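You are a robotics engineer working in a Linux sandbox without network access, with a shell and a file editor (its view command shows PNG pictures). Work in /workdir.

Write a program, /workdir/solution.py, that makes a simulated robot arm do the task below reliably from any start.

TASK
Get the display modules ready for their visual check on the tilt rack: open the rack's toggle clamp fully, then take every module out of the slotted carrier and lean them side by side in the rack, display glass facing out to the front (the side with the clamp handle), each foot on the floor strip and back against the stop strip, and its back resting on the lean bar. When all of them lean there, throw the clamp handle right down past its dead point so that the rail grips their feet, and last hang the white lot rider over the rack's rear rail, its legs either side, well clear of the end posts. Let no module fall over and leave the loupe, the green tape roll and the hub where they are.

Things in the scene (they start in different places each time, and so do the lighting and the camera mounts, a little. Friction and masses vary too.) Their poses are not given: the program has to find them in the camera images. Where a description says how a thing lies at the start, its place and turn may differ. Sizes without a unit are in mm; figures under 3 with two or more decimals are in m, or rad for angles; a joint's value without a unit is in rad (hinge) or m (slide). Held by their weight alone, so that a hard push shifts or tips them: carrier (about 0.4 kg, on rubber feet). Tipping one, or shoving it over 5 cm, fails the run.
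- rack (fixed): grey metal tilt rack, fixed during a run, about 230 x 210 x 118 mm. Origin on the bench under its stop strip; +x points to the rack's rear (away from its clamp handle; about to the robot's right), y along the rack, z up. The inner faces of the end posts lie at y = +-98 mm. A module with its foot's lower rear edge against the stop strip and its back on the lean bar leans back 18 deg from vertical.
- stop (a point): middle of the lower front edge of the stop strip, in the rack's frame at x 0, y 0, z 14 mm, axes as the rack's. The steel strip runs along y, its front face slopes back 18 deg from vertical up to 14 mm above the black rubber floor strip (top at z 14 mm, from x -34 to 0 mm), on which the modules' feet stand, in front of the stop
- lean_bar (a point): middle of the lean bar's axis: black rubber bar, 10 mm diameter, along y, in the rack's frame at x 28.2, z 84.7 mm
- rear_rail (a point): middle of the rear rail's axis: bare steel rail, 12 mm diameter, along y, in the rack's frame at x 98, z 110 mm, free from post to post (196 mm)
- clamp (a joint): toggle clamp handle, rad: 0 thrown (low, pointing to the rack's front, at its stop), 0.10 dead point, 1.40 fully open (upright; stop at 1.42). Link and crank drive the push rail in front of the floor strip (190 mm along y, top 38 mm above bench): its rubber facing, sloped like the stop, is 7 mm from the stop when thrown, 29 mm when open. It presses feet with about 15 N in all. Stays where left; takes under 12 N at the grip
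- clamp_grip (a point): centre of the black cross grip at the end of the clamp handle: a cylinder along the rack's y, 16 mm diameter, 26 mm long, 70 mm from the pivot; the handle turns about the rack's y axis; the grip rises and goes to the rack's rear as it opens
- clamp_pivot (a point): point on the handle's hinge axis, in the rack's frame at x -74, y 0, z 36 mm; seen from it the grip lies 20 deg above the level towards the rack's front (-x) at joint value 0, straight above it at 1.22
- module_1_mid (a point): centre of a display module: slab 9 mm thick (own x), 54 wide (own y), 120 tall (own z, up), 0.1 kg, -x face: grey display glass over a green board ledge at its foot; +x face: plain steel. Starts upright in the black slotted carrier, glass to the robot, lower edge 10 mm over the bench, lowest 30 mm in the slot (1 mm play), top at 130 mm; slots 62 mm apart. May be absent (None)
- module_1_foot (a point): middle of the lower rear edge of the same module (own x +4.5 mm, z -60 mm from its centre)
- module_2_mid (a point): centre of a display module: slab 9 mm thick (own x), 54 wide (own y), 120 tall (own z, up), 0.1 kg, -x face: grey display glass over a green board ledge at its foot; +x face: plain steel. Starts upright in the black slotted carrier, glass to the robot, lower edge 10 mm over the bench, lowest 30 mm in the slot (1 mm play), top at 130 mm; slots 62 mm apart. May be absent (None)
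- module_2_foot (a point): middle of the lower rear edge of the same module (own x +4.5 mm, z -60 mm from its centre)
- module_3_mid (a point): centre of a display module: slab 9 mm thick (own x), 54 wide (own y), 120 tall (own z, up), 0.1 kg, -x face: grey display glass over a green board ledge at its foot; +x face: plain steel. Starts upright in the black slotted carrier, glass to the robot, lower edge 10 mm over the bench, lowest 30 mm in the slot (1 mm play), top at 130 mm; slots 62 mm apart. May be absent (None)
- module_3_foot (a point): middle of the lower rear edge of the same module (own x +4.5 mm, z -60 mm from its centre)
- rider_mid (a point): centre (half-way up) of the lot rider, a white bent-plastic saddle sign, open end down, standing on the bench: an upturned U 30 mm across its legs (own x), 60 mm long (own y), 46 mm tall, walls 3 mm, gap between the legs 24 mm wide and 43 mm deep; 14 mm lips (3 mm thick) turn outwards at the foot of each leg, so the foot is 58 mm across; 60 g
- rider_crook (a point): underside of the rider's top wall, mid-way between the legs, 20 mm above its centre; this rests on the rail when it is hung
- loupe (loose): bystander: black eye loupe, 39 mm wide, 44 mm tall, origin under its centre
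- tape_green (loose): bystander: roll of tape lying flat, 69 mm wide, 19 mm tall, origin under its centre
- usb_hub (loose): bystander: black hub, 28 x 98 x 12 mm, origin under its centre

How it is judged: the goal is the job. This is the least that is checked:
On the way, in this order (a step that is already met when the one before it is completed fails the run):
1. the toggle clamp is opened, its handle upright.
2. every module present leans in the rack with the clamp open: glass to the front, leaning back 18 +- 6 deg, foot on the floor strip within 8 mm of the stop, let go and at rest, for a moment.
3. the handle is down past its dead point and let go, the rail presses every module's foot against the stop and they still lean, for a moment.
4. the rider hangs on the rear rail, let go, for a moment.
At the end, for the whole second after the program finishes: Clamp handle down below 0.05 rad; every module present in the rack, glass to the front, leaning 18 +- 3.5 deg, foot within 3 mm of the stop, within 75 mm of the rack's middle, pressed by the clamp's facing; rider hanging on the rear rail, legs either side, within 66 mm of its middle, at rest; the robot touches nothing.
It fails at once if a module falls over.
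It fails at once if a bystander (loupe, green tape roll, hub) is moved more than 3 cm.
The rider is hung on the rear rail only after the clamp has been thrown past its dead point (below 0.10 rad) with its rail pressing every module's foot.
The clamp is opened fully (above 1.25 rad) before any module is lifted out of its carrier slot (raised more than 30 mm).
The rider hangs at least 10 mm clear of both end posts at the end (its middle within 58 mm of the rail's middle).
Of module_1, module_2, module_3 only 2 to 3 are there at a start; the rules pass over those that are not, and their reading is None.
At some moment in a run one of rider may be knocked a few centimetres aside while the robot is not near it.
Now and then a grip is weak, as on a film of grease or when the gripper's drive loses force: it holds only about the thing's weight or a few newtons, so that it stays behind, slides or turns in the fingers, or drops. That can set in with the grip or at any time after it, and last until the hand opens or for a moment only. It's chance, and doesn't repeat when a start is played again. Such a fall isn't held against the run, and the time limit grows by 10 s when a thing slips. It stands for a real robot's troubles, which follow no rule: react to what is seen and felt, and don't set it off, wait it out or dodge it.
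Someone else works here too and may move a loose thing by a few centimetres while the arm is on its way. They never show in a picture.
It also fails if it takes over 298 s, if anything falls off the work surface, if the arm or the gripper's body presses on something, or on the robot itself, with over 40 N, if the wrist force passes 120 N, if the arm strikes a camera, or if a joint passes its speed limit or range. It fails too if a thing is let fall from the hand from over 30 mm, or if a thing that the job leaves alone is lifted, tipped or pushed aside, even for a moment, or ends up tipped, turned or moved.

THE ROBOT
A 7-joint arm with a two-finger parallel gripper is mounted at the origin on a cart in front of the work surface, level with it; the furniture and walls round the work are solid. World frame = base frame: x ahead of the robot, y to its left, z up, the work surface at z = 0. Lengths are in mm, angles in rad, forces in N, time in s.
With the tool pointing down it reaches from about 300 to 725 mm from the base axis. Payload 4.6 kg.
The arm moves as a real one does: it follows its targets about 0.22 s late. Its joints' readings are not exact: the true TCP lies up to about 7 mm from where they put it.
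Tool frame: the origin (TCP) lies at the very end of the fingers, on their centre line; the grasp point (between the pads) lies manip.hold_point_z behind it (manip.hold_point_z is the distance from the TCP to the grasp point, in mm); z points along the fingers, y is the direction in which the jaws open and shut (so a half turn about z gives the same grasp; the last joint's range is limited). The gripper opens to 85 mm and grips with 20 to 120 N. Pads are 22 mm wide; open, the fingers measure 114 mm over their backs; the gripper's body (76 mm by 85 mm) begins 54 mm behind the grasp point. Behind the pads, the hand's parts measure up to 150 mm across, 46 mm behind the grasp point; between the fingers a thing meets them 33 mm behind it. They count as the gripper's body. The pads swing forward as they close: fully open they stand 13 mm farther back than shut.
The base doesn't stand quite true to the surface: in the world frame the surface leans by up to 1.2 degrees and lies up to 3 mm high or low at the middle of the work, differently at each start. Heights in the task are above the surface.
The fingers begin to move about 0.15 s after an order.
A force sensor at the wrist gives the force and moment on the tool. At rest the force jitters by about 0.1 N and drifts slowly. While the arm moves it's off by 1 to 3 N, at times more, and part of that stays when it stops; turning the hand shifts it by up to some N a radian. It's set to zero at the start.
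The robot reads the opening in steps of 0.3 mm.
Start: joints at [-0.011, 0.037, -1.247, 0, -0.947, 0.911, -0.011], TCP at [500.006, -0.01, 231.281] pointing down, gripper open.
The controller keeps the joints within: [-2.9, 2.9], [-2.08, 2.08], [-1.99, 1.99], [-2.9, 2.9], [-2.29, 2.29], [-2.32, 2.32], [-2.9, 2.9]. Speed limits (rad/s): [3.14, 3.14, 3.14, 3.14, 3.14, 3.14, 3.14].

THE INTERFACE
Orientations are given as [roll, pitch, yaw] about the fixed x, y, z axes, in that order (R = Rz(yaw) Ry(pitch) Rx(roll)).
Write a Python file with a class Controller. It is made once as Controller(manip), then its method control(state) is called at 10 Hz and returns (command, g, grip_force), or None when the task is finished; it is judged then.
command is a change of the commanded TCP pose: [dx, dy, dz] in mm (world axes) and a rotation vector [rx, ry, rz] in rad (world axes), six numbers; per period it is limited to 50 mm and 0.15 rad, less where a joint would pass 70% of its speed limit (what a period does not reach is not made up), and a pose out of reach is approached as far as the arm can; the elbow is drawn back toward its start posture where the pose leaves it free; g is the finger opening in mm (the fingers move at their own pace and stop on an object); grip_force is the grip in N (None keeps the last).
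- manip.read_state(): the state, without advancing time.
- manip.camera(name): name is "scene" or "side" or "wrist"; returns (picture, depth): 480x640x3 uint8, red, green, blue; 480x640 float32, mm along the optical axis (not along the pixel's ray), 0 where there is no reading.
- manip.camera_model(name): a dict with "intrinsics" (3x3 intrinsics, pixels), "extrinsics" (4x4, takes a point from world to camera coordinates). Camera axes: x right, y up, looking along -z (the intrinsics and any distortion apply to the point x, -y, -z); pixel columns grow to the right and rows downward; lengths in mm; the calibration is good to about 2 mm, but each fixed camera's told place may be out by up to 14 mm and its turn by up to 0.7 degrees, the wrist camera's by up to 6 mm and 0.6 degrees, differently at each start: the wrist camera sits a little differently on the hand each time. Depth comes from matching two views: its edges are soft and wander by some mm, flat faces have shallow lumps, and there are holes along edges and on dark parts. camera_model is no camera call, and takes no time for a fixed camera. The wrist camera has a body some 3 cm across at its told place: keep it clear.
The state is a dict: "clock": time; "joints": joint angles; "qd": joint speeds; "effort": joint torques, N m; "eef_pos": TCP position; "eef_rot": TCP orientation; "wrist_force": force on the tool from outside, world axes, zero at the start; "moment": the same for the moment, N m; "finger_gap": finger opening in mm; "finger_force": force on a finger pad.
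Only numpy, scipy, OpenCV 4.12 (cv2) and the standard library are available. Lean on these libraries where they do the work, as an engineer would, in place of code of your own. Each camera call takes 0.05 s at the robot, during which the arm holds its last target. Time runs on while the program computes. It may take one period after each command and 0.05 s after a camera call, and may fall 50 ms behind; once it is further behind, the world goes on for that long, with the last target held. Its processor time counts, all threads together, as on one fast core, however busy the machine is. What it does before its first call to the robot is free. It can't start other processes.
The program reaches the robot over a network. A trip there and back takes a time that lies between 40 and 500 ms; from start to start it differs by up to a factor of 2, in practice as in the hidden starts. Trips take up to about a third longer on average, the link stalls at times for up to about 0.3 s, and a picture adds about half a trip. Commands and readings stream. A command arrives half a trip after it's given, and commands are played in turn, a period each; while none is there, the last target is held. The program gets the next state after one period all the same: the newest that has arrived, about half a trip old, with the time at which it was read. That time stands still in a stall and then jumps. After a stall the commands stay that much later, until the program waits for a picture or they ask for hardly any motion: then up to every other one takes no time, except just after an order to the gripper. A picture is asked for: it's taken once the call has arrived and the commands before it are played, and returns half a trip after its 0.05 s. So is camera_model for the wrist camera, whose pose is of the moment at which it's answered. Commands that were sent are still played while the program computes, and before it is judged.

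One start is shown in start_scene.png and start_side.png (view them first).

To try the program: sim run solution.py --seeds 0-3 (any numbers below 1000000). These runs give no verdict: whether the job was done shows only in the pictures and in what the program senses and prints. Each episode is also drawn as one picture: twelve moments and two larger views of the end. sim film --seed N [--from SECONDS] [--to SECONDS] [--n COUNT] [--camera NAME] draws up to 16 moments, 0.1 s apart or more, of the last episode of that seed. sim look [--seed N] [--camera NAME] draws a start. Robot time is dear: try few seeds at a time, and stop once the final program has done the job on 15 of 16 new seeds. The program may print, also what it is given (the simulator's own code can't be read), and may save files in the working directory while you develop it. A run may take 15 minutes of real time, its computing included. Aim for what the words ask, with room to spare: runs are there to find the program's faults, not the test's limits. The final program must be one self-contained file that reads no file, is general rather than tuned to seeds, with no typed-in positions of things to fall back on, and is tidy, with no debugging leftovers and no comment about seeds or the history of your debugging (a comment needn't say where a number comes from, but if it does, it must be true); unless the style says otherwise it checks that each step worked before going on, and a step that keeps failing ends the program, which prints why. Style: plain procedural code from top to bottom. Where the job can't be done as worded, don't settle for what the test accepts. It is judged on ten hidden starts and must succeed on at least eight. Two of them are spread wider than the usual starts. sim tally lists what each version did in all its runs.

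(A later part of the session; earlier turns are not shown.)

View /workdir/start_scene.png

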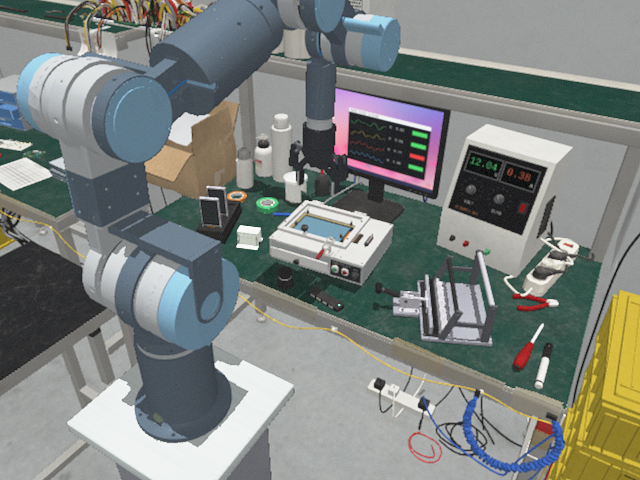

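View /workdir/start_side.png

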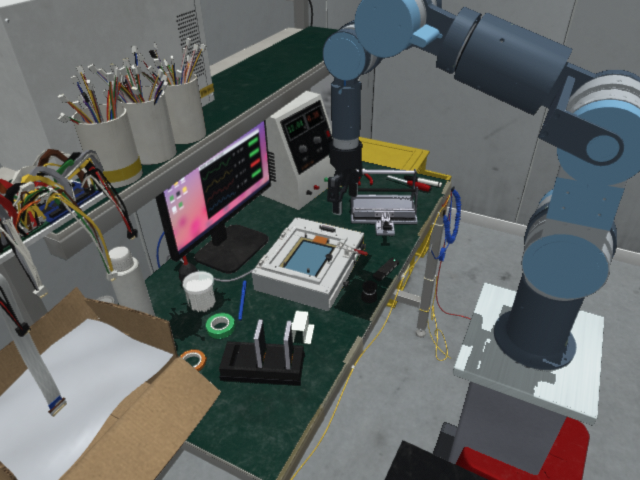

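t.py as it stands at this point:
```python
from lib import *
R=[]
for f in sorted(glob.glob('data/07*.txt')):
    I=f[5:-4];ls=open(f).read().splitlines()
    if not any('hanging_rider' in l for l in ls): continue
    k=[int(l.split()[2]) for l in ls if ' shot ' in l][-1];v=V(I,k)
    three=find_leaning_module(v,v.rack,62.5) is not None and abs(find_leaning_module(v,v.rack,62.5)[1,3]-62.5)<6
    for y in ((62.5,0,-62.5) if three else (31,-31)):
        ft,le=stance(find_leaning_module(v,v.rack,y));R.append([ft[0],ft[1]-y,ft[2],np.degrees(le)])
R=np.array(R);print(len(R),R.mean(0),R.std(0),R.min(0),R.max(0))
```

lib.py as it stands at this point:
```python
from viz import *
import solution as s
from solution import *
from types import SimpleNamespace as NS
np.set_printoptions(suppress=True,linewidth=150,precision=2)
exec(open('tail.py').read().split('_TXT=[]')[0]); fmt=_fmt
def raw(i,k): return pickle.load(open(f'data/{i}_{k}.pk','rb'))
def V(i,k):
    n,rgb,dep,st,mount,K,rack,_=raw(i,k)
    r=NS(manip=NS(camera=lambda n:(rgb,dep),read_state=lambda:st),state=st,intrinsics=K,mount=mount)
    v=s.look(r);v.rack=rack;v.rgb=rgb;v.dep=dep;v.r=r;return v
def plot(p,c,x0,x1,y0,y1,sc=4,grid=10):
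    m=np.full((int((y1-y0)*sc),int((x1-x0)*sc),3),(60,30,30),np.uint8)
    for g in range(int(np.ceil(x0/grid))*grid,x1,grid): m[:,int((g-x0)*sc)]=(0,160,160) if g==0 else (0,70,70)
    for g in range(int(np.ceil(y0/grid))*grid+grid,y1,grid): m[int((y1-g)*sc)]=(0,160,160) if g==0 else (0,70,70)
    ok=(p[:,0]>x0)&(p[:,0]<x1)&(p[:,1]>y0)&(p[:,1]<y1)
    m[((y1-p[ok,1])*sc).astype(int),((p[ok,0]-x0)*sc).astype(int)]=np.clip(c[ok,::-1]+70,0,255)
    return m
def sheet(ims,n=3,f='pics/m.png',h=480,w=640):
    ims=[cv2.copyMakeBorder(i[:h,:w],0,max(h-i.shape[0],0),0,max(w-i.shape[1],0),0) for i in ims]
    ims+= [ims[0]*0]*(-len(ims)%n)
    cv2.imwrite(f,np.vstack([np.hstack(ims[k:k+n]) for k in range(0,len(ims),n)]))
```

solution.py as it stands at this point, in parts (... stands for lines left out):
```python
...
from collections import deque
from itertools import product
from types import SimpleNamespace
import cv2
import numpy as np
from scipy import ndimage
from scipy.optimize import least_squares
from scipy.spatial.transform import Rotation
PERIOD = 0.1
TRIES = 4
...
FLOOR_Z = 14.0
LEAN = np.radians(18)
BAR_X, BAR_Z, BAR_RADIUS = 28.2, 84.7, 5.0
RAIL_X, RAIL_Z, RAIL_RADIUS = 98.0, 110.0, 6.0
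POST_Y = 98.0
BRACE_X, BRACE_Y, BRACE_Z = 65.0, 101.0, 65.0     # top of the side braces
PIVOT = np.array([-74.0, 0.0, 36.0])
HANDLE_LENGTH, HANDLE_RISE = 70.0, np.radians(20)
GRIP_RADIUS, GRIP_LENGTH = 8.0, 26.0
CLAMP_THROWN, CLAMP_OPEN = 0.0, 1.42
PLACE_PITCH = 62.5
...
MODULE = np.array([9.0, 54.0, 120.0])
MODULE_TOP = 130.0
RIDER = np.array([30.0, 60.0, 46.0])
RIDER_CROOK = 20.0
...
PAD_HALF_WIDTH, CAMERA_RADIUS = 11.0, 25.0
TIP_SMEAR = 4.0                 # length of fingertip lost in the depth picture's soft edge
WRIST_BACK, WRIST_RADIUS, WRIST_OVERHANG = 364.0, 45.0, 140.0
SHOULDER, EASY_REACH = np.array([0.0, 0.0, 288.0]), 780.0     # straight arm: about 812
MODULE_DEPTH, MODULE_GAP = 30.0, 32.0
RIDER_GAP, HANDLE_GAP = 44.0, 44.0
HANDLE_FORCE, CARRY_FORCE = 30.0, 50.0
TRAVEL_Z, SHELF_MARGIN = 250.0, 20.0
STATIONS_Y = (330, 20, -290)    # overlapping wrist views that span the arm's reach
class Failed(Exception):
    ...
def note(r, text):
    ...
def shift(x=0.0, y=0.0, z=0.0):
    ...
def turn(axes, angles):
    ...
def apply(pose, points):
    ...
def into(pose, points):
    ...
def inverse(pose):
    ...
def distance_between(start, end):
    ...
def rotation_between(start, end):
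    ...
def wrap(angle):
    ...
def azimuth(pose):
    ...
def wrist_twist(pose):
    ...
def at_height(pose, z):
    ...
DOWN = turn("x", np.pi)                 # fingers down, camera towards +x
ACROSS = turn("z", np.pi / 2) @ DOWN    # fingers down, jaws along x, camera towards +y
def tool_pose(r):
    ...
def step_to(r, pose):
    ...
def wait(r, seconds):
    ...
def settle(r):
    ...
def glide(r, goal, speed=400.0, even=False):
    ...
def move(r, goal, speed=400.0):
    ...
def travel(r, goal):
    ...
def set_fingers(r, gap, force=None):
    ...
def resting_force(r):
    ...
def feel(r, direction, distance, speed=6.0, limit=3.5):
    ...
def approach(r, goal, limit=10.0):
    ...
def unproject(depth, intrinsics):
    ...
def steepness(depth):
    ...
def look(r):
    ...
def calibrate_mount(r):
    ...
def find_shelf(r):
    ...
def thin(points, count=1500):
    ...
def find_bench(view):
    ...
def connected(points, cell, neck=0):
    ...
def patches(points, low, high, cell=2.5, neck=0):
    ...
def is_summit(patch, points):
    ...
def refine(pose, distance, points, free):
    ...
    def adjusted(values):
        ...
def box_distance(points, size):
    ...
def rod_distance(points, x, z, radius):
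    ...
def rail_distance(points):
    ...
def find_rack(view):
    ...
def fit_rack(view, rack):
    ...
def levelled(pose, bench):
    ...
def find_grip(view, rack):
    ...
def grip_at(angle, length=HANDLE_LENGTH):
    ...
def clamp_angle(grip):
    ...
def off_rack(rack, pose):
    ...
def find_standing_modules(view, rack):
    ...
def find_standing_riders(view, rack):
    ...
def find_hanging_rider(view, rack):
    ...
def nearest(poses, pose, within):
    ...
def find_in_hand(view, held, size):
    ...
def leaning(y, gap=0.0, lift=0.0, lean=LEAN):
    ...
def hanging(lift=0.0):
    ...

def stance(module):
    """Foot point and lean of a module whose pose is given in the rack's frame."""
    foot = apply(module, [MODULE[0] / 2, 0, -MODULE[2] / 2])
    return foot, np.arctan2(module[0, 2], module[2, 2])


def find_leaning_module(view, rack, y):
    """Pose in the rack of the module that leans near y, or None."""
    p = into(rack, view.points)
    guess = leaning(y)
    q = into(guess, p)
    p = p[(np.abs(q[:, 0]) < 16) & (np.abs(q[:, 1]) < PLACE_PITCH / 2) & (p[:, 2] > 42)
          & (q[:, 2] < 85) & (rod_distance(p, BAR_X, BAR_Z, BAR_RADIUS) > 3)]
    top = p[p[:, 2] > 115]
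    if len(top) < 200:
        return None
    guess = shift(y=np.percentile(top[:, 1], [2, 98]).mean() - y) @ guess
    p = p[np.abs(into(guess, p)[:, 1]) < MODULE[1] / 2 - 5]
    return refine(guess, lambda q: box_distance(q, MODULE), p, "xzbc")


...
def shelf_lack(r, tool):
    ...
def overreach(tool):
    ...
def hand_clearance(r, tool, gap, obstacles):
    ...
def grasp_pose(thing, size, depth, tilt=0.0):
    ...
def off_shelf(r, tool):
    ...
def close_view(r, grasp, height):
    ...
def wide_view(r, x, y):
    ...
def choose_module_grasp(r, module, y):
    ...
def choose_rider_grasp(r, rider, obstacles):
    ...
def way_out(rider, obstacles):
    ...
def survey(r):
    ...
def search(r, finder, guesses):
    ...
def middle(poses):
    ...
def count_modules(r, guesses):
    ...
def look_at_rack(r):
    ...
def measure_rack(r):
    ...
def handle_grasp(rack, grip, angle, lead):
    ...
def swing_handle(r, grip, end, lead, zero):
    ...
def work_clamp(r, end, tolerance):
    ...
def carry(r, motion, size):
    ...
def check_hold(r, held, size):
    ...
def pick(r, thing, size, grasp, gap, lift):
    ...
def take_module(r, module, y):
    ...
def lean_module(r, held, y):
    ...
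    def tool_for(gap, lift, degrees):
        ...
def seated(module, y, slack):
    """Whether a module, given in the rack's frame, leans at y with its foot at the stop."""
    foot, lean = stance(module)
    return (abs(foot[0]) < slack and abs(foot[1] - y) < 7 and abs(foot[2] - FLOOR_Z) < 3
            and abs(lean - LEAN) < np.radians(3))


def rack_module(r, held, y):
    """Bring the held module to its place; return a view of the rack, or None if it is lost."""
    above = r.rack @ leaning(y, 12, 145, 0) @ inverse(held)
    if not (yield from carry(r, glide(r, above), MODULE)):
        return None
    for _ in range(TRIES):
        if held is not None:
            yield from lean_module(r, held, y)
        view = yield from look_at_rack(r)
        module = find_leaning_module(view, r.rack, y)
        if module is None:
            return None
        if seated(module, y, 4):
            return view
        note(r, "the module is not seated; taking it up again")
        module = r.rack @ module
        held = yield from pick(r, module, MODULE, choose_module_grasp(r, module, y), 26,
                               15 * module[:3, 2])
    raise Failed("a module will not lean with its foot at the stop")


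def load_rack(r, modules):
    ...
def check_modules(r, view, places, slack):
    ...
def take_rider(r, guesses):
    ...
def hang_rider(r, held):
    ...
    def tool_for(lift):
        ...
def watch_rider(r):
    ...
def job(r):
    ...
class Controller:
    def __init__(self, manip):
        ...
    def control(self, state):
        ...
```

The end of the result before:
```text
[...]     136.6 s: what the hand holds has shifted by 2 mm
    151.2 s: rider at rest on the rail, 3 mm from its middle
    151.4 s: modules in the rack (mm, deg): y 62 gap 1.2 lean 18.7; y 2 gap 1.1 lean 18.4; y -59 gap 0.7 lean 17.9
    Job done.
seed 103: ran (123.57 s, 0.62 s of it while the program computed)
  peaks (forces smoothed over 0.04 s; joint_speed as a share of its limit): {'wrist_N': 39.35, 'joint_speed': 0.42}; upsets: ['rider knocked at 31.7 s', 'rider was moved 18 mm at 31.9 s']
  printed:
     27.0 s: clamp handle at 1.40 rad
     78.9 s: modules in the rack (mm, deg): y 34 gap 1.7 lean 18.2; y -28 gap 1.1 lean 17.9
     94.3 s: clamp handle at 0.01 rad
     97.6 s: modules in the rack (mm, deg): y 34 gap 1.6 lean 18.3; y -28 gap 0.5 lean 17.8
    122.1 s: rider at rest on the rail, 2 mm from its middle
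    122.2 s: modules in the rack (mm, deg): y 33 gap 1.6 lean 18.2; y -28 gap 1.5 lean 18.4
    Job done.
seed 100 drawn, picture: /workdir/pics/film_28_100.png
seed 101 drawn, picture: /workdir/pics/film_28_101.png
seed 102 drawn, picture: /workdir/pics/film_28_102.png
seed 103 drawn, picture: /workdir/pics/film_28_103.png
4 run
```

```bash
cd /workdir; sim run solution.py --seeds 104-107 | cut -c1-170; sim run solution.py --seeds 108-111 | cut -c1-170; cat > ends.py <<'E'
import cv2,glob,sys,os,numpy as np
im=[]
for s in range(int(sys.argv[1]),int(sys.argv[2])+1):
    m=cv2.imread(max(glob.glob(f'pics/film_*_{s}.png'),key=os.path.getmtime))[675:]
    m=np.hstack([m[:,30:540],m[:,720:1080]]);cv2.putText(m,str(s),(5,60),0,1.2,(0,255,255),2);im.append(cv2.resize(m,None,fx=.76,fy=.76,interpolation=cv2.INTER_AREA))
im+=[im[0]*0]*(-len(im)%3)
cv2.imwrite('pics/m.png',np.vstack([np.hstack(im[k:k+3]) for k in range(0,len(im),3)]))
E
python3 ends.py 100 111
```

View /workdir/pics/m.png

```text
seed 104: ran (150.65 s, 0.52 s of it while the program computed)
  peaks (forces smoothed over 0.04 s; joint_speed as a share of its limit): {'wrist_N': 47.25, 'joint_speed': 0.46}; upsets: ['rider knocked at 26.8 s']
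  printed:
     27.9 s: clamp handle at 1.39 rad
     89.0 s: what the hand holds has shifted by 2 mm
    104.1 s: modules in the rack (mm, deg): y 65 gap 0.6 lean 17.7; y 4 gap 1.5 lean 18.2; y -58 gap 2.4 lean 18.6
    119.7 s: clamp handle at 0.01 rad
    123.1 s: modules in the rack (mm, deg): y 64 gap 0.4 lean 17.6; y 4 gap 1.4 lean 18.2; y -58 gap 1.8 lean 18.2
    149.1 s: rider at rest on the rail, 4 mm from its middle
    149.3 s: modules in the rack (mm, deg): y 64 gap -0.0 lean 17.3; y 3 gap 1.5 lean 18.0; y -58 gap 2.4 lean 18.6
    Job done.
seed 105: ran (128.02 s, 0.48 s of it while the program computed)
  peaks (forces smoothed over 0.04 s; joint_speed as a share of its limit): {'wrist_N': 40.95, 'joint_speed': 0.46}; upsets: ['rider was moved 29 mm at 34.3 s', 'rider kn
  printed:
     27.9 s: clamp handle at 1.41 rad
     81.6 s: modules in the rack (mm, deg): y 33 gap 0.2 lean 17.8; y -28 gap 1.4 lean 18.6
     97.3 s: clamp handle at 0.00 rad
    100.5 s: modules in the rack (mm, deg): y 32 gap 0.2 lean 17.9; y -27 gap 0.1 lean 17.8
    126.5 s: rider at rest on the rail, 3 mm from its middle
    126.7 s: modules in the rack (mm, deg): y 33 gap 0.3 lean 18.0; y -28 gap 1.3 lean 18.4
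    Job done.
seed 106: ran (125.6 s, 0.53 s of it while the program computed)
  peaks (forces smoothed over 0.04 s; joint_speed as a share of its limit): {'wrist_N': 60.94, 'joint_speed': 0.59}; upsets: ['rider knocked at 47.2 s']
  printed:
     28.4 s: clamp handle at 1.43 rad
     69.5 s: what the hand holds has shifted by 3 mm
     80.4 s: modules in the rack (mm, deg): y 34 gap 0.6 lean 18.0; y -27 gap 0.8 lean 18.1
     96.3 s: clamp handle at 0.00 rad
     99.6 s: modules in the rack (mm, deg): y 34 gap -0.4 lean 17.3; y -27 gap 0.4 lean 18.0
    124.0 s: rider at rest on the rail, 2 mm from its middle
    124.2 s: modules in the rack (mm, deg): y 34 gap -0.2 lean 17.6; y -27 gap 1.0 lean 18.2
    Job done.
seed 107: ran (153.72 s, 0.61 s of it while the program computed)
  peaks (forces smoothed over 0.04 s; joint_speed as a share of its limit): {'wrist_N': 44.27, 'joint_speed': 0.59}; upsets: ['rider knocked at 17.0 s']
  printed:
     28.4 s: clamp handle at 1.43 rad
    107.2 s: modules in the rack (mm, deg): y 63 gap 1.1 lean 18.2; y 3 gap 2.9 lean 19.1; y -58 gap 2.1 lean 18.6
    122.8 s: clamp handle at 0.00 rad
    126.2 s: modules in the rack (mm, deg): y 64 gap 0.8 lean 18.3; y 3 gap 1.7 lean 18.5; y -58 gap 1.7 lean 18.4
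    152.1 s: rider at rest on the rail, 5 mm from its middle
    152.3 s: modules in the rack (mm, deg): y 64 gap 1.3 lean 18.3; y 3 gap 1.8 lean 18.5; y -58 gap 1.2 lean 18.1
    Job done.
seed 104 drawn, picture: /workdir/pics/film_32_104.png
seed 105 drawn, picture: /workdir/pics/film_32_105.png
seed 106 drawn, picture: /workdir/pics/film_32_106.png
seed 107 drawn, picture: /workdir/pics/film_32_107.png
4 run
seed 108: ran (138.4 s, 0.56 s of it while the program computed)
  peaks (forces smoothed over 0.04 s; joint_speed as a share of its limit): {'wrist_N': 46.64, 'joint_speed': 0.44}; upsets: ['rider knocked at 31.9 s', 'rider was moved 
  printed:
     28.1 s: clamp handle at 1.42 rad
     40.9 s: what the hand holds has shifted by 7 mm
     41.9 s: the grip did not hold; letting go to grip again
     92.5 s: modules in the rack (mm, deg): y 34 gap 0.8 lean 18.1; y -27 gap 0.8 lean 17.8
    108.1 s: clamp handle at 0.01 rad
    111.5 s: modules in the rack (mm, deg): y 34 gap 0.0 lean 17.7; y -27 gap 0.1 lean 17.6
    136.8 s: rider at rest on the rail, 3 mm from its middle
    137.0 s: modules in the rack (mm, deg): y 34 gap 0.9 lean 18.3; y -27 gap 0.8 lean 18.0
    Job done.
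seed 109: ran (153.66 s, 0.28 s of it while the program computed)
  peaks (forces smoothed over 0.04 s; joint_speed as a share of its limit): {'wrist_N': 48.91, 'joint_speed': 0.43}
  printed:
     26.8 s: clamp handle at 1.40 rad
     38.6 s: what the hand holds has shifted by 18 mm
     38.8 s: the grip did not hold; letting go to grip again
     93.9 s: what the hand holds has shifted by 2 mm
    109.1 s: modules in the rack (mm, deg): y 64 gap 1.6 lean 18.6; y 4 gap 1.0 lean 18.1; y -56 gap 0.2 lean 18.0
    124.4 s: clamp handle at 0.01 rad
    127.6 s: modules in the rack (mm, deg): y 64 gap 1.2 lean 18.5; y 4 gap 1.0 lean 18.1; y -57 gap 0.6 lean 18.1
    143.0 s: what the hand holds has shifted by 6 mm
    152.2 s: rider at rest on the rail, 3 mm from its middle
    152.3 s: modules in the rack (mm, deg): y 64 gap 1.2 lean 18.4; y 4 gap 0.9 lean 18.1; y -56 gap 0.9 lean 18.4
    Job done.
seed 110: ran (128.53 s, 0.4 s of it while the program computed)
  peaks (forces smoothed over 0.04 s; joint_speed as a share of its limit): {'wrist_N': 62.02, 'joint_speed': 0.59}; upsets: ['rider knocked at 41.2 s']
  printed:
     28.2 s: clamp handle at 1.42 rad
     40.6 s: what the hand holds has shifted by 2 mm
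     81.4 s: modules in the rack (mm, deg): y 34 gap 0.7 lean 18.4; y -27 gap 1.4 lean 18.4
     97.9 s: clamp handle at 0.01 rad
    101.5 s: modules in the rack (mm, deg): y 35 gap 0.1 lean 17.9; y -26 gap 0.9 lean 18.3
    126.9 s: rider at rest on the rail, 4 mm from its middle
    127.2 s: modules in the rack (mm, deg): y 34 gap -0.5 lean 17.5; y -26 gap 0.7 lean 18.0
    Job done.
seed 111: ran (151.75 s, 0.43 s of it while the program computed)
  peaks (forces smoothed over 0.04 s; joint_speed as a share of its limit): {'wrist_N': 45.01, 'joint_speed': 0.41}; upsets: ['rider knocked at 22.0 s']
  printed:
     27.0 s: clamp handle at 1.41 rad
    106.8 s: modules in the rack (mm, deg): y 64 gap 0.4 lean 18.1; y 4 gap 1.5 lean 18.7; y -59 gap 1.2 lean 18.4
    122.5 s: clamp handle at 0.01 rad
    125.7 s: modules in the rack (mm, deg): y 64 gap -0.1 lean 17.9; y 3 gap 0.8 lean 18.4; y -58 gap 0.6 lean 18.0
    150.2 s: rider at rest on the rail, 4 mm from its middle
    150.4 s: modules in the rack (mm, deg): y 64 gap 0.2 lean 18.0; y 4 gap 1.8 lean 18.8; y -59 gap 1.3 lean 18.2
    Job done.
seed 108 drawn, picture: /workdir/pics/film_36_108.png
seed 109 drawn, picture: /workdir/pics/film_36_109.png
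seed 110 drawn, picture: /workdir/pics/film_36_110.png
seed 111 drawn, picture: /workdir/pics/film_36_111.png
4 run
```

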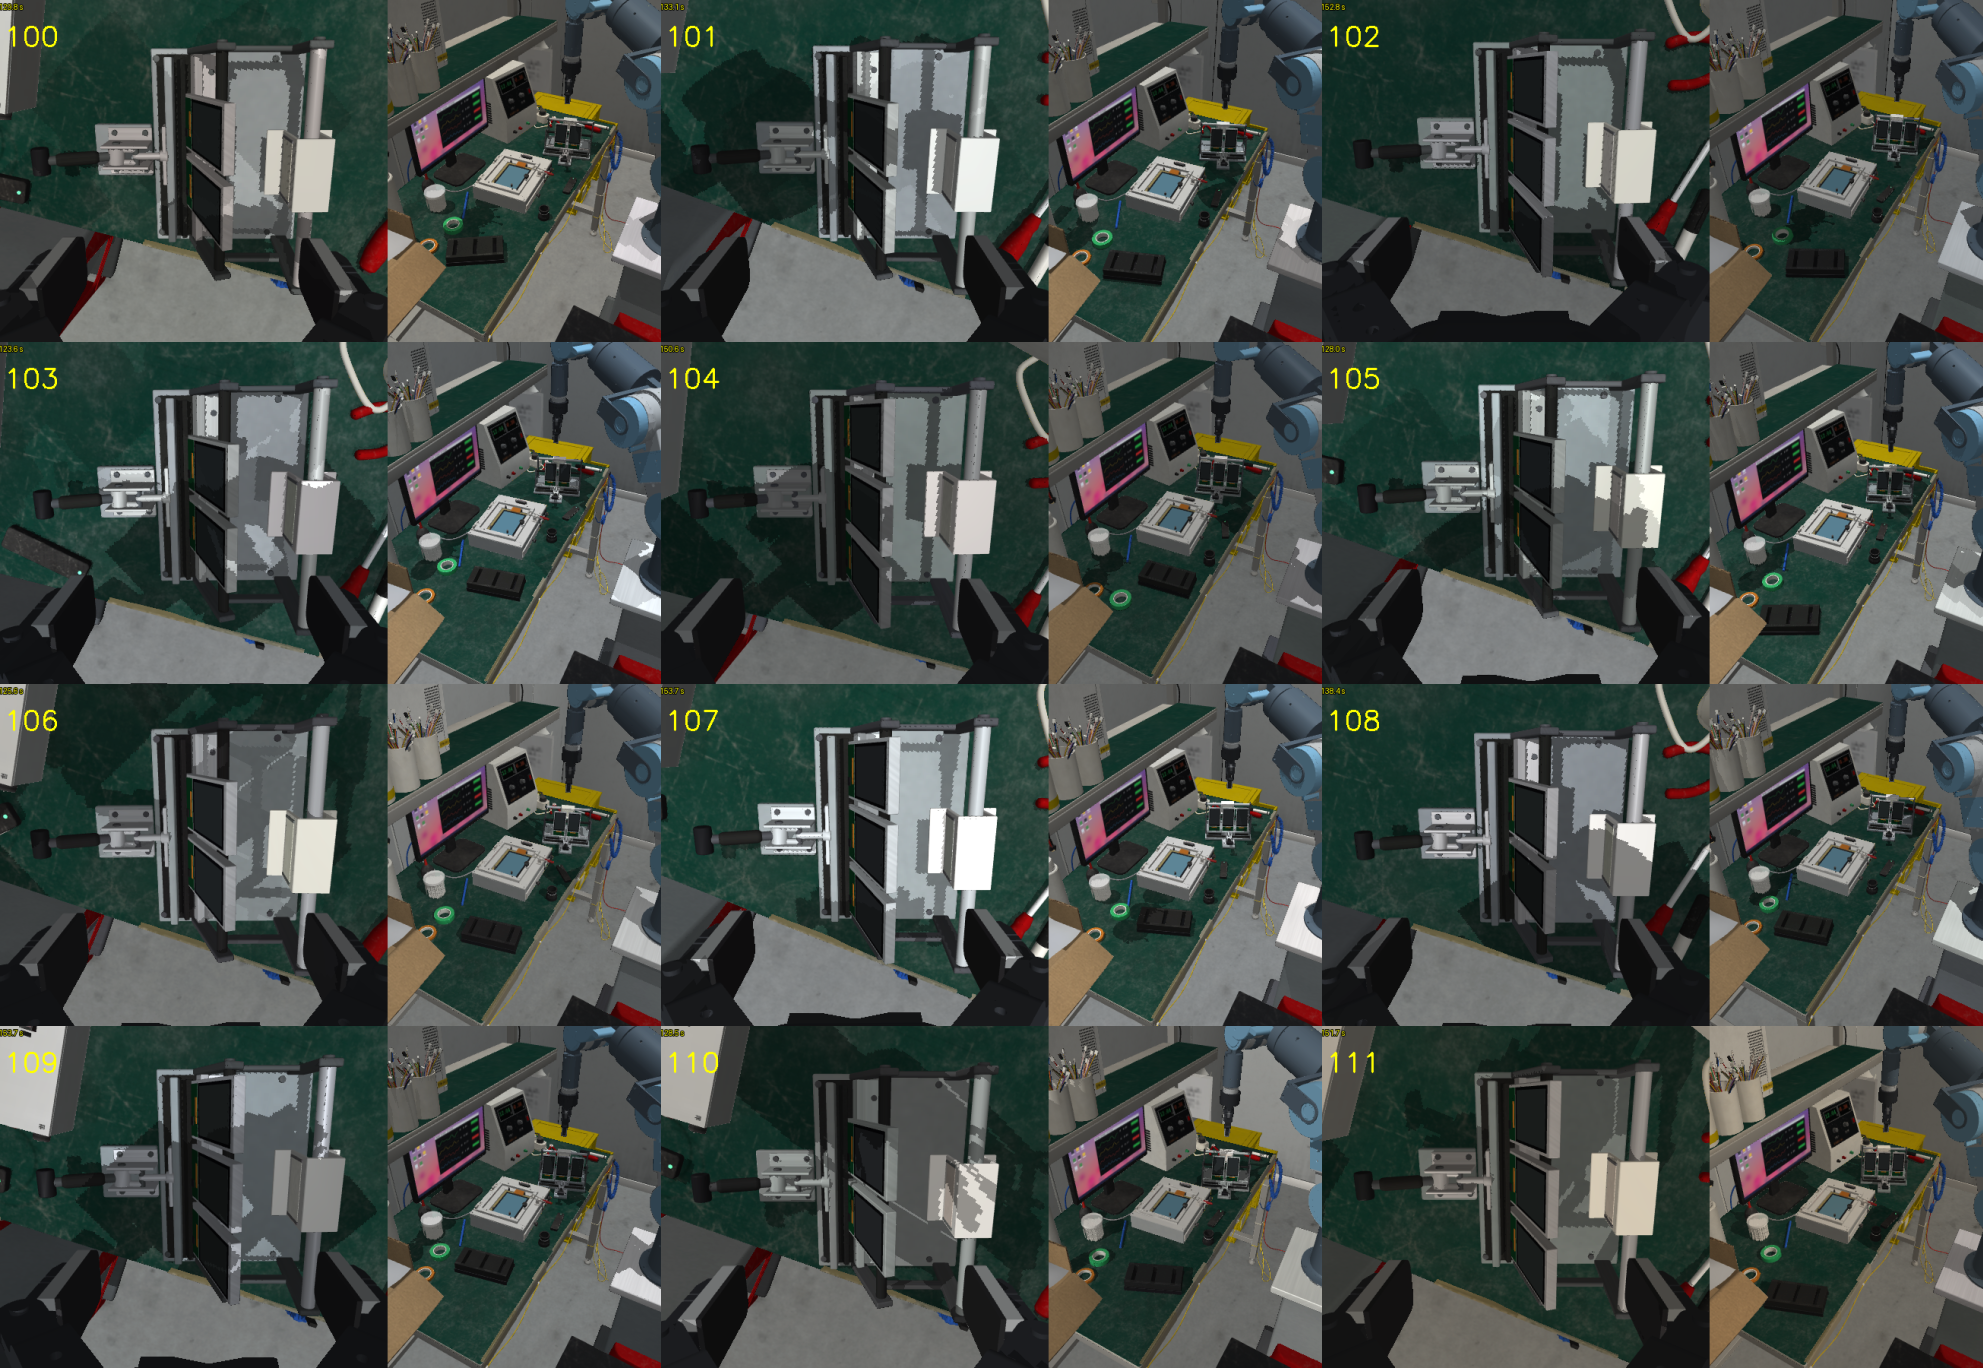

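```bash
cd /workdir; cat >> t.py <<'E'
print(R[:,1].round(1))
E
python3 t.py; python3 - <<'E'
s=open('solution.py').read()
a=s.index("    p = into(rack, view.points)\n    guess = leaning(y)");b=s.index("    p = p[np.abs(into(guess, p)[:, 1]) < MODULE[1] / 2 - 5]")
s=s[:a]+'''    p = into(rack, view.points)
    guess = leaning(y)
    q = into(guess, p)
    near = ((np.abs(q[:, 0]) < 16) & (np.abs(q[:, 1]) < PLACE_PITCH / 2) & (p[:, 2] > 42)
            & (q[:, 2] < 85) & (rod_distance(p, BAR_X, BAR_Z, BAR_RADIUS) > 3))
    p, top = p[near], p[near & view.flat & (p[:, 2] > 115)]
    if len(top) < 100:
        return None
    top = top[top[:, 2] > np.percentile(top[:, 2], 80) - 2.5]
    guess = shift(y=np.percentile(top[:, 1], [5, 95]).mean() - y) @ guess
'''+s[b:]
s=s.replace("abs(foot[1] - y) < 7","abs(foot[1] - y) < 8")
open('solution.py','w').write(s)
E
python3 t.py; python3 -c "
from lib import *
I='073837198';ls=open(f'data/{I}.txt').read().splitlines()
for l in ls:
    if ' shot ' in l:k=int(l.split()[2])
    if 'find_leaning' in l and l.split()[0] in('60.6','135.3'):
        v=V(I,k);print(l,[(y,(lambda m:m is not None and stance(m))(find_leaning_module(v,v.rack,y))) for y in (62.5,0,-62.5)])
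for I in ('072809863','073331693','072809980'):
    v=V(I,8);K=raw(I,11)[6];print([find_leaning_module(v,K,y) for y in (62.5,31,0,-31,-62.5)])"
```

```text
31 [-1.    2.46 14.24 18.27] [0.53 1.22 0.24 0.33] [-2.01 -0.2  13.75 17.67] [ 0.03  5.08 14.64 18.81]
[ 1.2  2.9  3.8  1.3  2.6  4.4  0.1  1.9  3.2  1.8  2.7  1.7  3.2  4.4  2.1  3.6  2.   3.2  1.4  3.2  5.1  1.6  2.5  0.6  2.6  4.   1.4  2.4 -0.2
  2.7  2.8]
31 [-1.    2.48 14.24 18.27] [0.53 1.24 0.24 0.33] [-2.05  0.16 13.8  17.64] [ 0.05  5.43 14.64 18.82]
[1.4 3.1 3.8 1.1 2.8 4.9 0.3 2.  2.8 2.1 2.8 1.7 2.9 4.4 1.8 3.4 2.  2.9 1.5 3.5 5.4 2.  2.9 0.8 2.4 3.5 0.5 2.9 0.2 3.  1.9]
  60.6 find_leaning_module -> [[11.1 62.4 71.3] [ 0.2 22.5  0.5]] [(62.5, (array([-7.48, 62.78, 14.16]), np.float64(0.39010464702980263))), (0, False), (-62.5, False)]
 135.3 find_leaning_module -> [[ 11.9 -58.9  72. ] [ 0.1 21.9  0.2]] [(62.5, (array([-1.4 , 62.61, 14.51]), np.float64(0.3224726317556082))), (0, (array([-0.52,  2.42, 14.27]), np.float64(0.3132443580086232))), (-62.5, (array([ -5.87, -58.65,  14.48]), np.float64(0.3774872239512063)))]
[None, None, None, None, None]
[None, None, None, None, None]
[None, None, None, None, None]
```

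```bash
cd /workdir; python3 -c "
from lib import *
o=[]
for I in ('072809200','072809980','072052356'):
    ls=open(f'data/{I}.txt').read().splitlines();k=[int(l.split()[2]) for l in ls if ' shot ' in l][-1];v=V(I,k)
    q=into(v.rack,v.points);m=(q[:,0]>15)&(q[:,0]<40)&(q[:,2]>75)
    o.append(plot(q[m][:,[1,2]],v.colours[m],-120,120,75,140,8))
    # ideal outlines projected into the picture
    im=cv2.resize(v.rgb[...,::-1],None,fx=2,fy=2,interpolation=cv2.INTER_CUBIC);K=v.r.intrinsics
    def pr(P):
        c=into(v.tool@v.r.mount,apply(v.rack,P));return (np.c_[K[0,2]+K[0,0]*c[:,0]/-c[:,2]+.25,K[1,2]-K[1,1]*c[:,1]/-c[:,2]+.25]*2).round().astype(np.int32)
    for y in (62.5,0,-62.5): cv2.polylines(im,[pr(apply(leaning(y),[[a*4.5,b*27,60] for a,b in((1,1),(1,-1),(-1,-1),(-1,1))]))],True,(0,0,255),1)
    for y in (98,-98): cv2.polylines(im,[pr(np.array([[20,y,89.7],[36,y,89.7]])),pr(np.array([[90,y,116],[106,y,116]]))],False,(0,255,0),1)
    o.append(im[60:900,480:1100])
cv2.imwrite('pics/m.png',np.vstack([o[0][:,:1860],np.hstack(o[1::2])]))
"
```

View /workdir/pics/m.png

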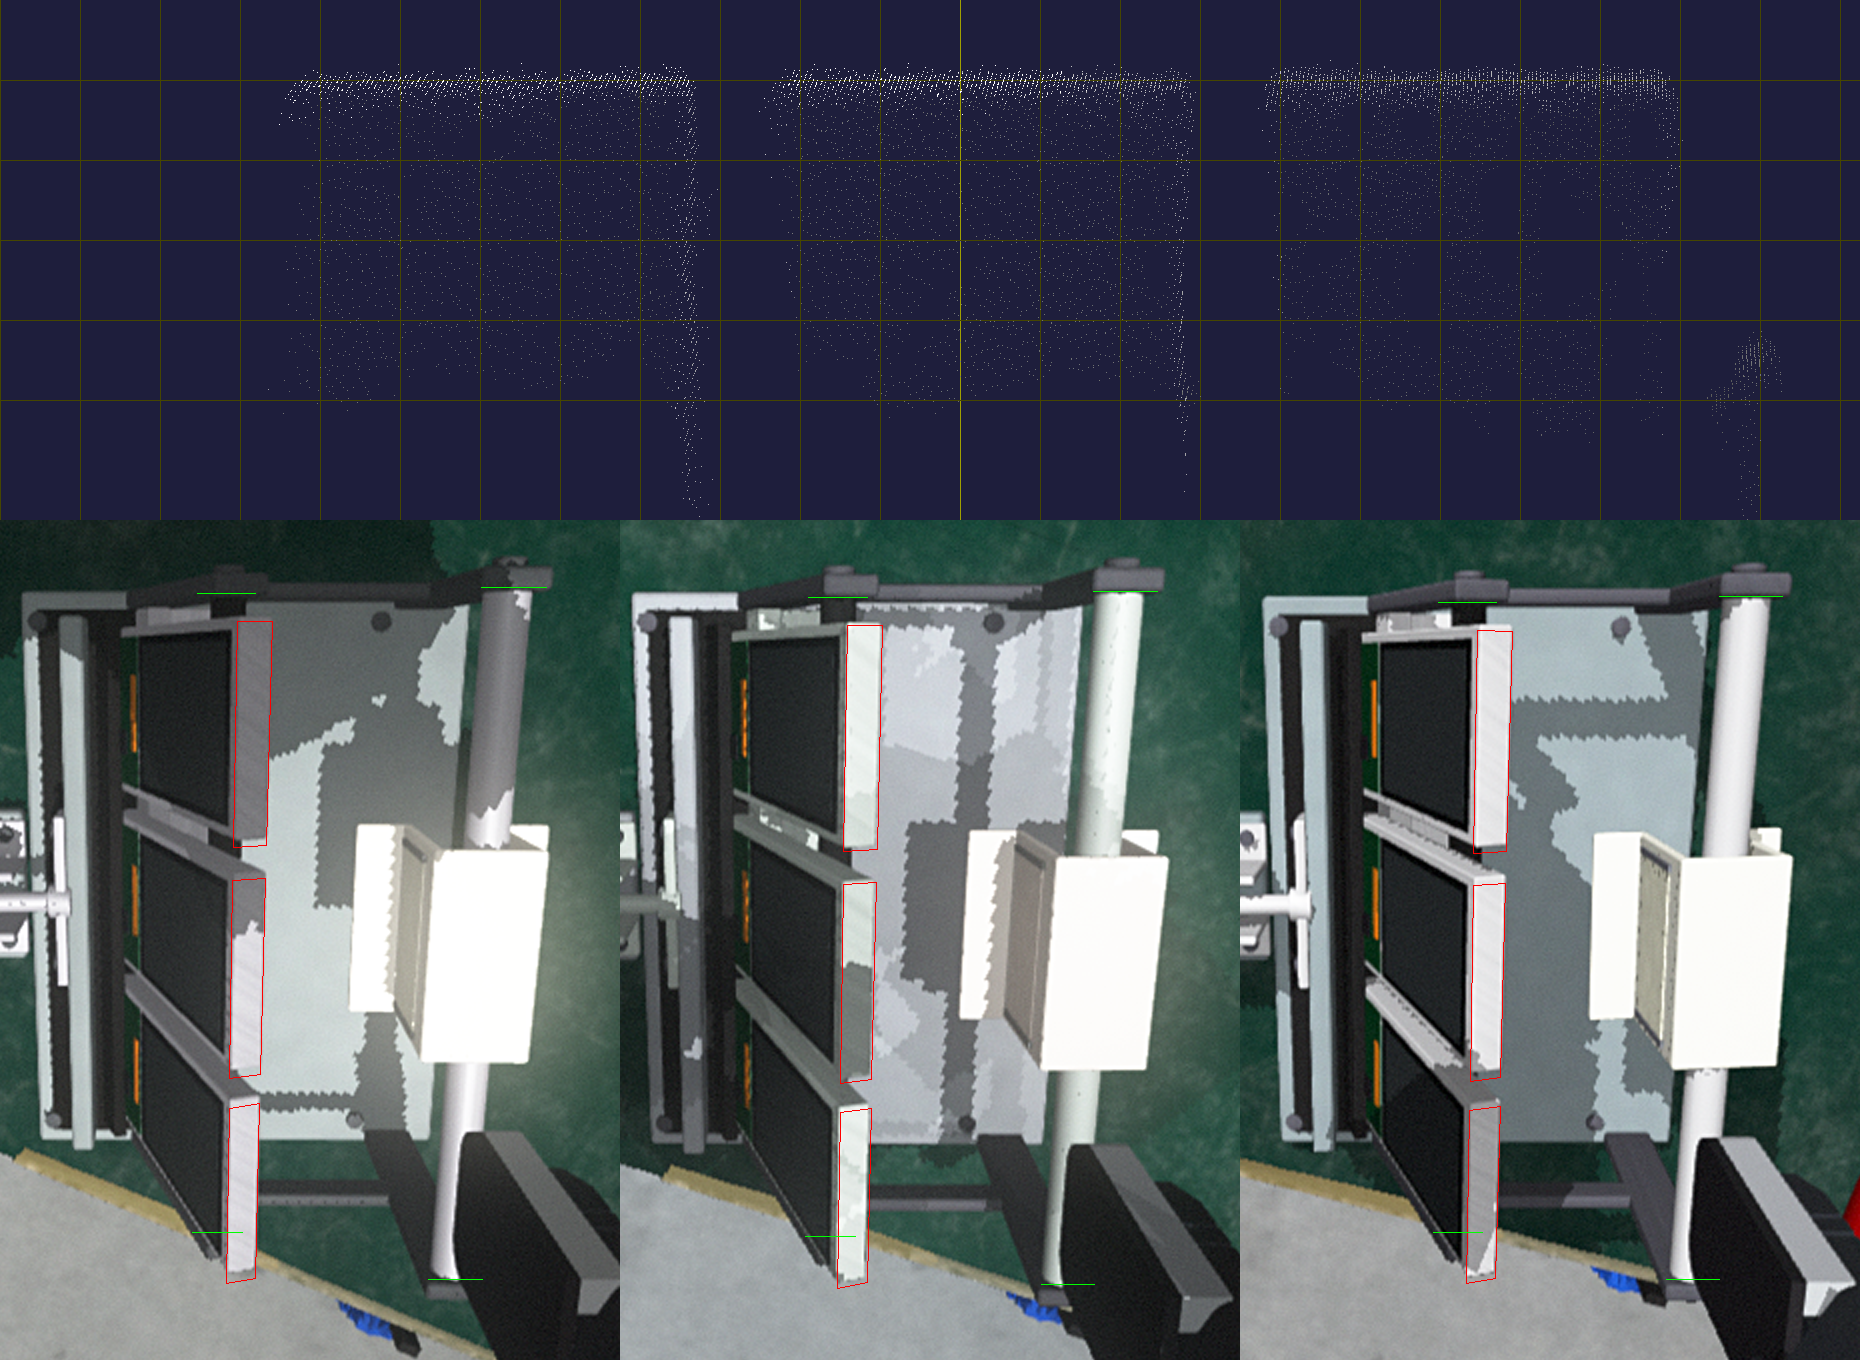

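```bash
cd /workdir; python3 - <<'E'
s=open('solution.py').read()
a=s.index("    near = ((np.abs(q[:, 0]) < 16)");b=s.index("    p = p[np.abs(into(guess, p)[:, 1]) < MODULE[1] / 2 - 5]")
s=s[:a]+'''    p = p[(np.abs(q[:, 0]) < 16) & (np.abs(q[:, 1] - 2) < PLACE_PITCH / 2) & (p[:, 2] > 42)
          & (q[:, 2] < 85) & (rod_distance(p, BAR_X, BAR_Z, BAR_RADIUS) > 3)]
    top = p[p[:, 2] > 115]
    if len(top) < 200:
        return None
    edge = np.percentile(top[:, 1], 98)     # the camera's side; the other edge is smeared away
    guess = shift(y=edge - MODULE[1] / 2 - y) @ guess
'''+s[b:]
s=s.replace("abs(foot[1] - y) < 8","abs(foot[1] - y) < 7")
open('solution.py','w').write(s)
E
python3 t.py; awk 'length>100' solution.py; sed -n 425,640p solution.py
```

```text
31 [-1.   -0.04 14.24 18.28] [0.55 1.47 0.26 0.35] [-2.12 -3.65 13.76 17.63] [-0.06  2.49 14.69 18.82]
[-1.3  0.9  1.6 -1.3  0.9  1.2 -3.6 -0.5  0.  -0.9  0.1 -0.9  0.8  2.5 -0.2  0.9 -0.4  1.5 -1.2  1.1  2.3 -1.1  0.5 -2.7  0.6  1.6 -1.6 -0.  -3.2
  0.3  0.8]
def find_grip(view, rack):
    """Centre of the clamp's cross grip in the rack's frame."""
    p = into(rack, view.points[view.flat])
    arm = p - PIVOT
    radius = np.hypot(arm[:, 0], arm[:, 2])
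    angle = np.arctan2(arm[:, 2], -arm[:, 0]) - HANDLE_RISE
    near = ((np.abs(radius - HANDLE_LENGTH) < 14) & (np.abs(arm[:, 1]) < 22)
            & (angle > -0.15) & (angle < CLAMP_OPEN + 0.2))
    if near.sum() < 60:
        raise Failed("the clamp's grip is not in sight")
    p = p[near & (np.abs(angle - np.median(angle[near])) < 0.25)]
    guess = shift(*grip_at(np.median(angle[near]))) @ shift(z=-2)
    centre = refine(guess, lambda q: rod_distance(q, 0, 0, GRIP_RADIUS), p, "xz")[:3, 3]
    on_grip = np.abs(rod_distance(p, centre[0], centre[2], GRIP_RADIUS)) < 2.5
    centre[1] = np.percentile(p[on_grip, 1], [3, 97]).mean()
    return centre


def grip_at(angle, length=HANDLE_LENGTH):
    return PIVOT + length * np.array([-np.cos(angle + HANDLE_RISE), 0, np.sin(angle + HANDLE_RISE)])


def clamp_angle(grip):
    return np.arctan2(grip[2] - PIVOT[2], PIVOT[0] - grip[0]) - HANDLE_RISE


def off_rack(rack, pose):
    return np.linalg.norm(into(rack, pose[:3, 3])[:2]) > 130


def find_standing_modules(view, rack):
    """Poses of the modules upright in the carrier, glass (own -x) towards the robot."""
    bench = find_bench(view)
    p = into(bench, view.points[view.flat])
    modules = []
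    for top in patches(p, MODULE_TOP - 7, MODULE_TOP + 8):
        if abs(top.length - MODULE[1]) > 12 or top.width > 18 or not is_summit(top, p):
            continue
        q = into(top.pose, top.points)
        slope, offset = np.polyfit(q[:, 1], q[:, 0], 1)
        centre = np.percentile(q[:, 1], [2, 98]).mean()
        module = (bench @ top.pose @ shift(offset, centre, MODULE_TOP - MODULE[2] / 2)
                  @ turn("z", -np.arctan(slope)))
        modules.append(module if module[:2, 0] @ module[:2, 3] > 0 else module @ turn("z", np.pi))
    return [module for module in modules if off_rack(rack, module)]


def find_standing_riders(view, rack):
    """Poses of white things of the rider's size that stand on the bench."""
    bench = find_bench(view)
    darkest = view.colours.min(axis=1)
    pale = view.flat & (darkest > 0.65 * view.colours.max(axis=1))
    for brightness in (50, 90, 140):    # a higher bar parts the rider from a sheen beside it
        p = into(bench, view.points[pale & (darkest > brightness)])
        riders = [bench @ top.pose @ shift(z=RIDER[2] / 2)
                  for top in patches(p, RIDER[2] - 3.5, RIDER[2] + 5, neck=4)
                  if abs(top.length - RIDER[1]) < 8 and abs(top.width - RIDER[0]) < 7]
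        riders = [rider for rider in riders if off_rack(rack, rider)]
        if riders:
            return riders
    return []


def find_hanging_rider(view, rack):
    """Middle of the rider's top in the rack's frame if it rests on the rear rail, or None."""
    p = into(rack, view.points[view.flat])
    p = p[(np.abs(p[:, 0] - RAIL_X) < 35) & (np.abs(p[:, 1]) < POST_Y - 8)
          & (np.abs(p[:, 2] - RAIL_Z - 10) < 10)]
    beside_rail = p[np.abs(p[:, 0] - RAIL_X) > RAIL_RADIUS + 3]
    if len(beside_rail) < 200:
        return None
    ends = np.percentile(beside_rail[:, 1], [2, 98])
    top = p[(p[:, 1] > ends[0]) & (p[:, 1] < ends[1])]
    sides = np.percentile(top[:, 0], [2, 98])
    if abs(np.ptp(ends) - RIDER[1]) > 12 or abs(np.ptp(sides) - RIDER[0]) > 10:
        return None
    return np.array([sides.mean(), ends.mean(), np.median(top[:, 2])])


def nearest(poses, pose, within):
    distances = [distance_between(other, pose) for other in poses]
    return poses[np.argmin(distances)] if poses and min(distances) < within else None


def find_in_hand(view, held, size):
    """Pose of the thing between the pads in the tool's frame, starting from a guess."""
    p = into(view.tool, view.points)
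    p = p[(np.abs(p[:, 1]) < size[0] / 2 - 2) & (p[:, 2] > -50)
          & (box_distance(into(held, p), size) < 40)]
    between_pads = (np.abs(p[:, 0]) < PAD_HALF_WIDTH + 4) & (p[:, 2] < 2)
    if between_pads.sum() < 100:
        return None
    labels = connected(p[:, ::2], 2.0)
    p = p[labels == np.bincount(labels[between_pads]).argmax()]
    near_pads = p[(np.abs(p[:, 0]) < PAD_HALF_WIDTH + 4) & (p[:, 2] < 2)]
    slope, height = np.polyfit(near_pads[:, 0], near_pads[:, 2], 1)
    top = shift(z=height) @ turn("y", -np.arctan(slope)) @ ACROSS
    q = into(top, p)
    corner = np.percentile(q[np.abs(q[:, 2]) < 2.5, 1], 99.5)
    held = top @ shift(0, corner - size[1] / 2, -size[2] / 2)
    outline = size * [10, 1, 1]
    q = into(held, p)
    p = p[(np.abs(box_distance(q, outline)) < 4) & (q[:, 2] > 10 - size[2] / 2)]
    return refine(held, lambda q: box_distance(q, outline), p, "yza") if len(p) > 100 else None


def leaning(y, gap=0.0, lift=0.0, lean=LEAN):
    """Pose in the rack of a module with its foot a gap from the stop, lifted off the floor."""
    return (shift(-gap, y, FLOOR_Z + lift) @ turn("y", lean)
            @ shift(-MODULE[0] / 2, 0, MODULE[2] / 2))


def hanging(lift=0.0):
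    """Pose in the rack of the rider on the middle of the rear rail, or lifted off it."""
    return shift(RAIL_X, 0, RAIL_Z + RAIL_RADIUS - RIDER_CROOK + lift)


def stance(module):
    """Foot point and lean of a module whose pose is given in the rack's frame."""
    foot = apply(module, [MODULE[0] / 2, 0, -MODULE[2] / 2])
    return foot, np.arctan2(module[0, 2], module[2, 2])


def find_leaning_module(view, rack, y):
    """Pose in the rack of the module that leans near y, or None."""
    p = into(rack, view.points)
    guess = leaning(y)
    q = into(guess, p)
    p = p[(np.abs(q[:, 0]) < 16) & (np.abs(q[:, 1] - 2) < PLACE_PITCH / 2) & (p[:, 2] > 42)
          & (q[:, 2] < 85) & (rod_distance(p, BAR_X, BAR_Z, BAR_RADIUS) > 3)]
    top = p[p[:, 2] > 115]
    if len(top) < 200:
        return None
    edge = np.percentile(top[:, 1], 98)     # the camera's side; the other edge is smeared away
    guess = shift(y=edge - MODULE[1] / 2 - y) @ guess
    p = p[np.abs(into(guess, p)[:, 1]) < MODULE[1] / 2 - 5]
    return refine(guess, lambda q: box_distance(q, MODULE), p, "xzbc")


# ------------------------------------------------------- choosing a grasp

def shelf_lack(r, tool):
    """How far the wrist housing, which juts out to the right, eats into the shelf's margin."""
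    wrist = tool @ shift(z=-WRIST_BACK)
    sine, cosine = np.sin(azimuth(wrist)), np.cos(azimuth(wrist))
    front = wrist[0, 3] + WRIST_RADIUS * cosine + max(WRIST_OVERHANG * sine, -WRIST_RADIUS * sine)
    return max(front + SHELF_MARGIN - r.shelf, 0)


def overreach(tool):
    """How far the wrist would be beyond easy reach."""
    return max(np.linalg.norm(apply(tool, [0, 0, -WRIST_BACK]) - SHOULDER) - EASY_REACH, 0)


def hand_clearance(r, tool, gap, obstacles):
    """Room between the open hand, with its camera, and obstacle points."""
    p = into(tool, obstacles)
    back = -p[:, 2]
    half_x = np.interp(back, [10, 40, 65, 73], [11, 14, 20, 38])
    half_y = np.interp(back, [8, 14, 36, 45, 65], [*(gap / 2 + np.array([8, 13, 14, 25])), 75])
    room = np.max([np.abs(p[:, 0]) - half_x, np.abs(p[:, 1]) - half_y, -back], axis=0)
    room = np.minimum(room, np.linalg.norm(p - r.mount[:3, 3], axis=1) - CAMERA_RADIUS)
    return np.sort(room)[10] if len(room) > 10 else np.inf


def grasp_pose(thing, size, depth, tilt=0.0):
    """Jaws across a thing's own x, the tips a depth below its top, tilted about the jaw axis."""
    return thing @ shift(z=size[2] / 2 - depth) @ ACROSS @ turn("y", tilt)


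def off_shelf(r, tool):
    """Lean a viewing pose towards the robot as far as the shelf demands."""
    leaned = turn("y", -min(shelf_lack(r, tool) / 300, 0.4)) @ tool
    leaned[:3, 3] = tool[:3, 3]
    return leaned


def close_view(r, grasp, height):
    """A pose above a grasp that shows the thing clear of the fingers."""
    return off_shelf(r, shift(z=height) @ grasp @ shift(-25))


def wide_view(r, x, y):
    """A pose that shows a wide stretch of bench round a place."""
    return off_shelf(r, shift(np.clip(x, 420, 560), y, 330) @ turn("y", np.radians(-8)) @ DOWN)


def choose_module_grasp(r, module, y):
    """The most upright grasp that keeps off the shelf here and is within reach at the rack."""
    options = []
    for tilt in np.radians(np.arange(-20, 21, 4)):
        grip = grasp_pose(np.eye(4), MODULE, MODULE_DEPTH - 6 * abs(tilt), tilt)
        here, there = module @ grip, r.rack @ leaning(y) @ grip
        cost = (shelf_lack(r, here) + shelf_lack(r, there) + overreach(there) + 10 * abs(tilt)
                + 2 * max(12 - hand_clearance(r, here, MODULE_GAP, r.tall), 0))
        options.append((cost, here))
    return min(options, key=lambda option: option[0])[1]


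def choose_rider_grasp(r, rider, obstacles):
    """The deepest, most central and upright grasp with room; the rider is turned to match."""
    options = []
    obstacles = np.vstack([obstacles, r.tall])
    for pose, depth, aside, tilt in product((rider, rider @ turn("z", np.pi)), (28, 22, 16),
                                            (0, 12, -12), np.radians([0, 10, -10, 20, -20])):
        grip = grasp_pose(shift(y=aside), RIDER, depth, tilt)
        here, there = pose @ grip, r.rack @ hanging(85) @ grip
        cost = (max(8 - hand_clearance(r, here, RIDER_GAP, obstacles), 0)
                + (shelf_lack(r, here) + shelf_lack(r, there) + overreach(there)) / 2
                + (28 - depth) / 6 + abs(aside) / 4 + 5 * abs(tilt)
                + np.linalg.norm(rotation_between(r.target, here))
                + 100 * (abs(wrist_twist(here)) > 2.6))
        options.append((cost, pose, here))
    return min(options, key=lambda option: option[0])[1:]
```

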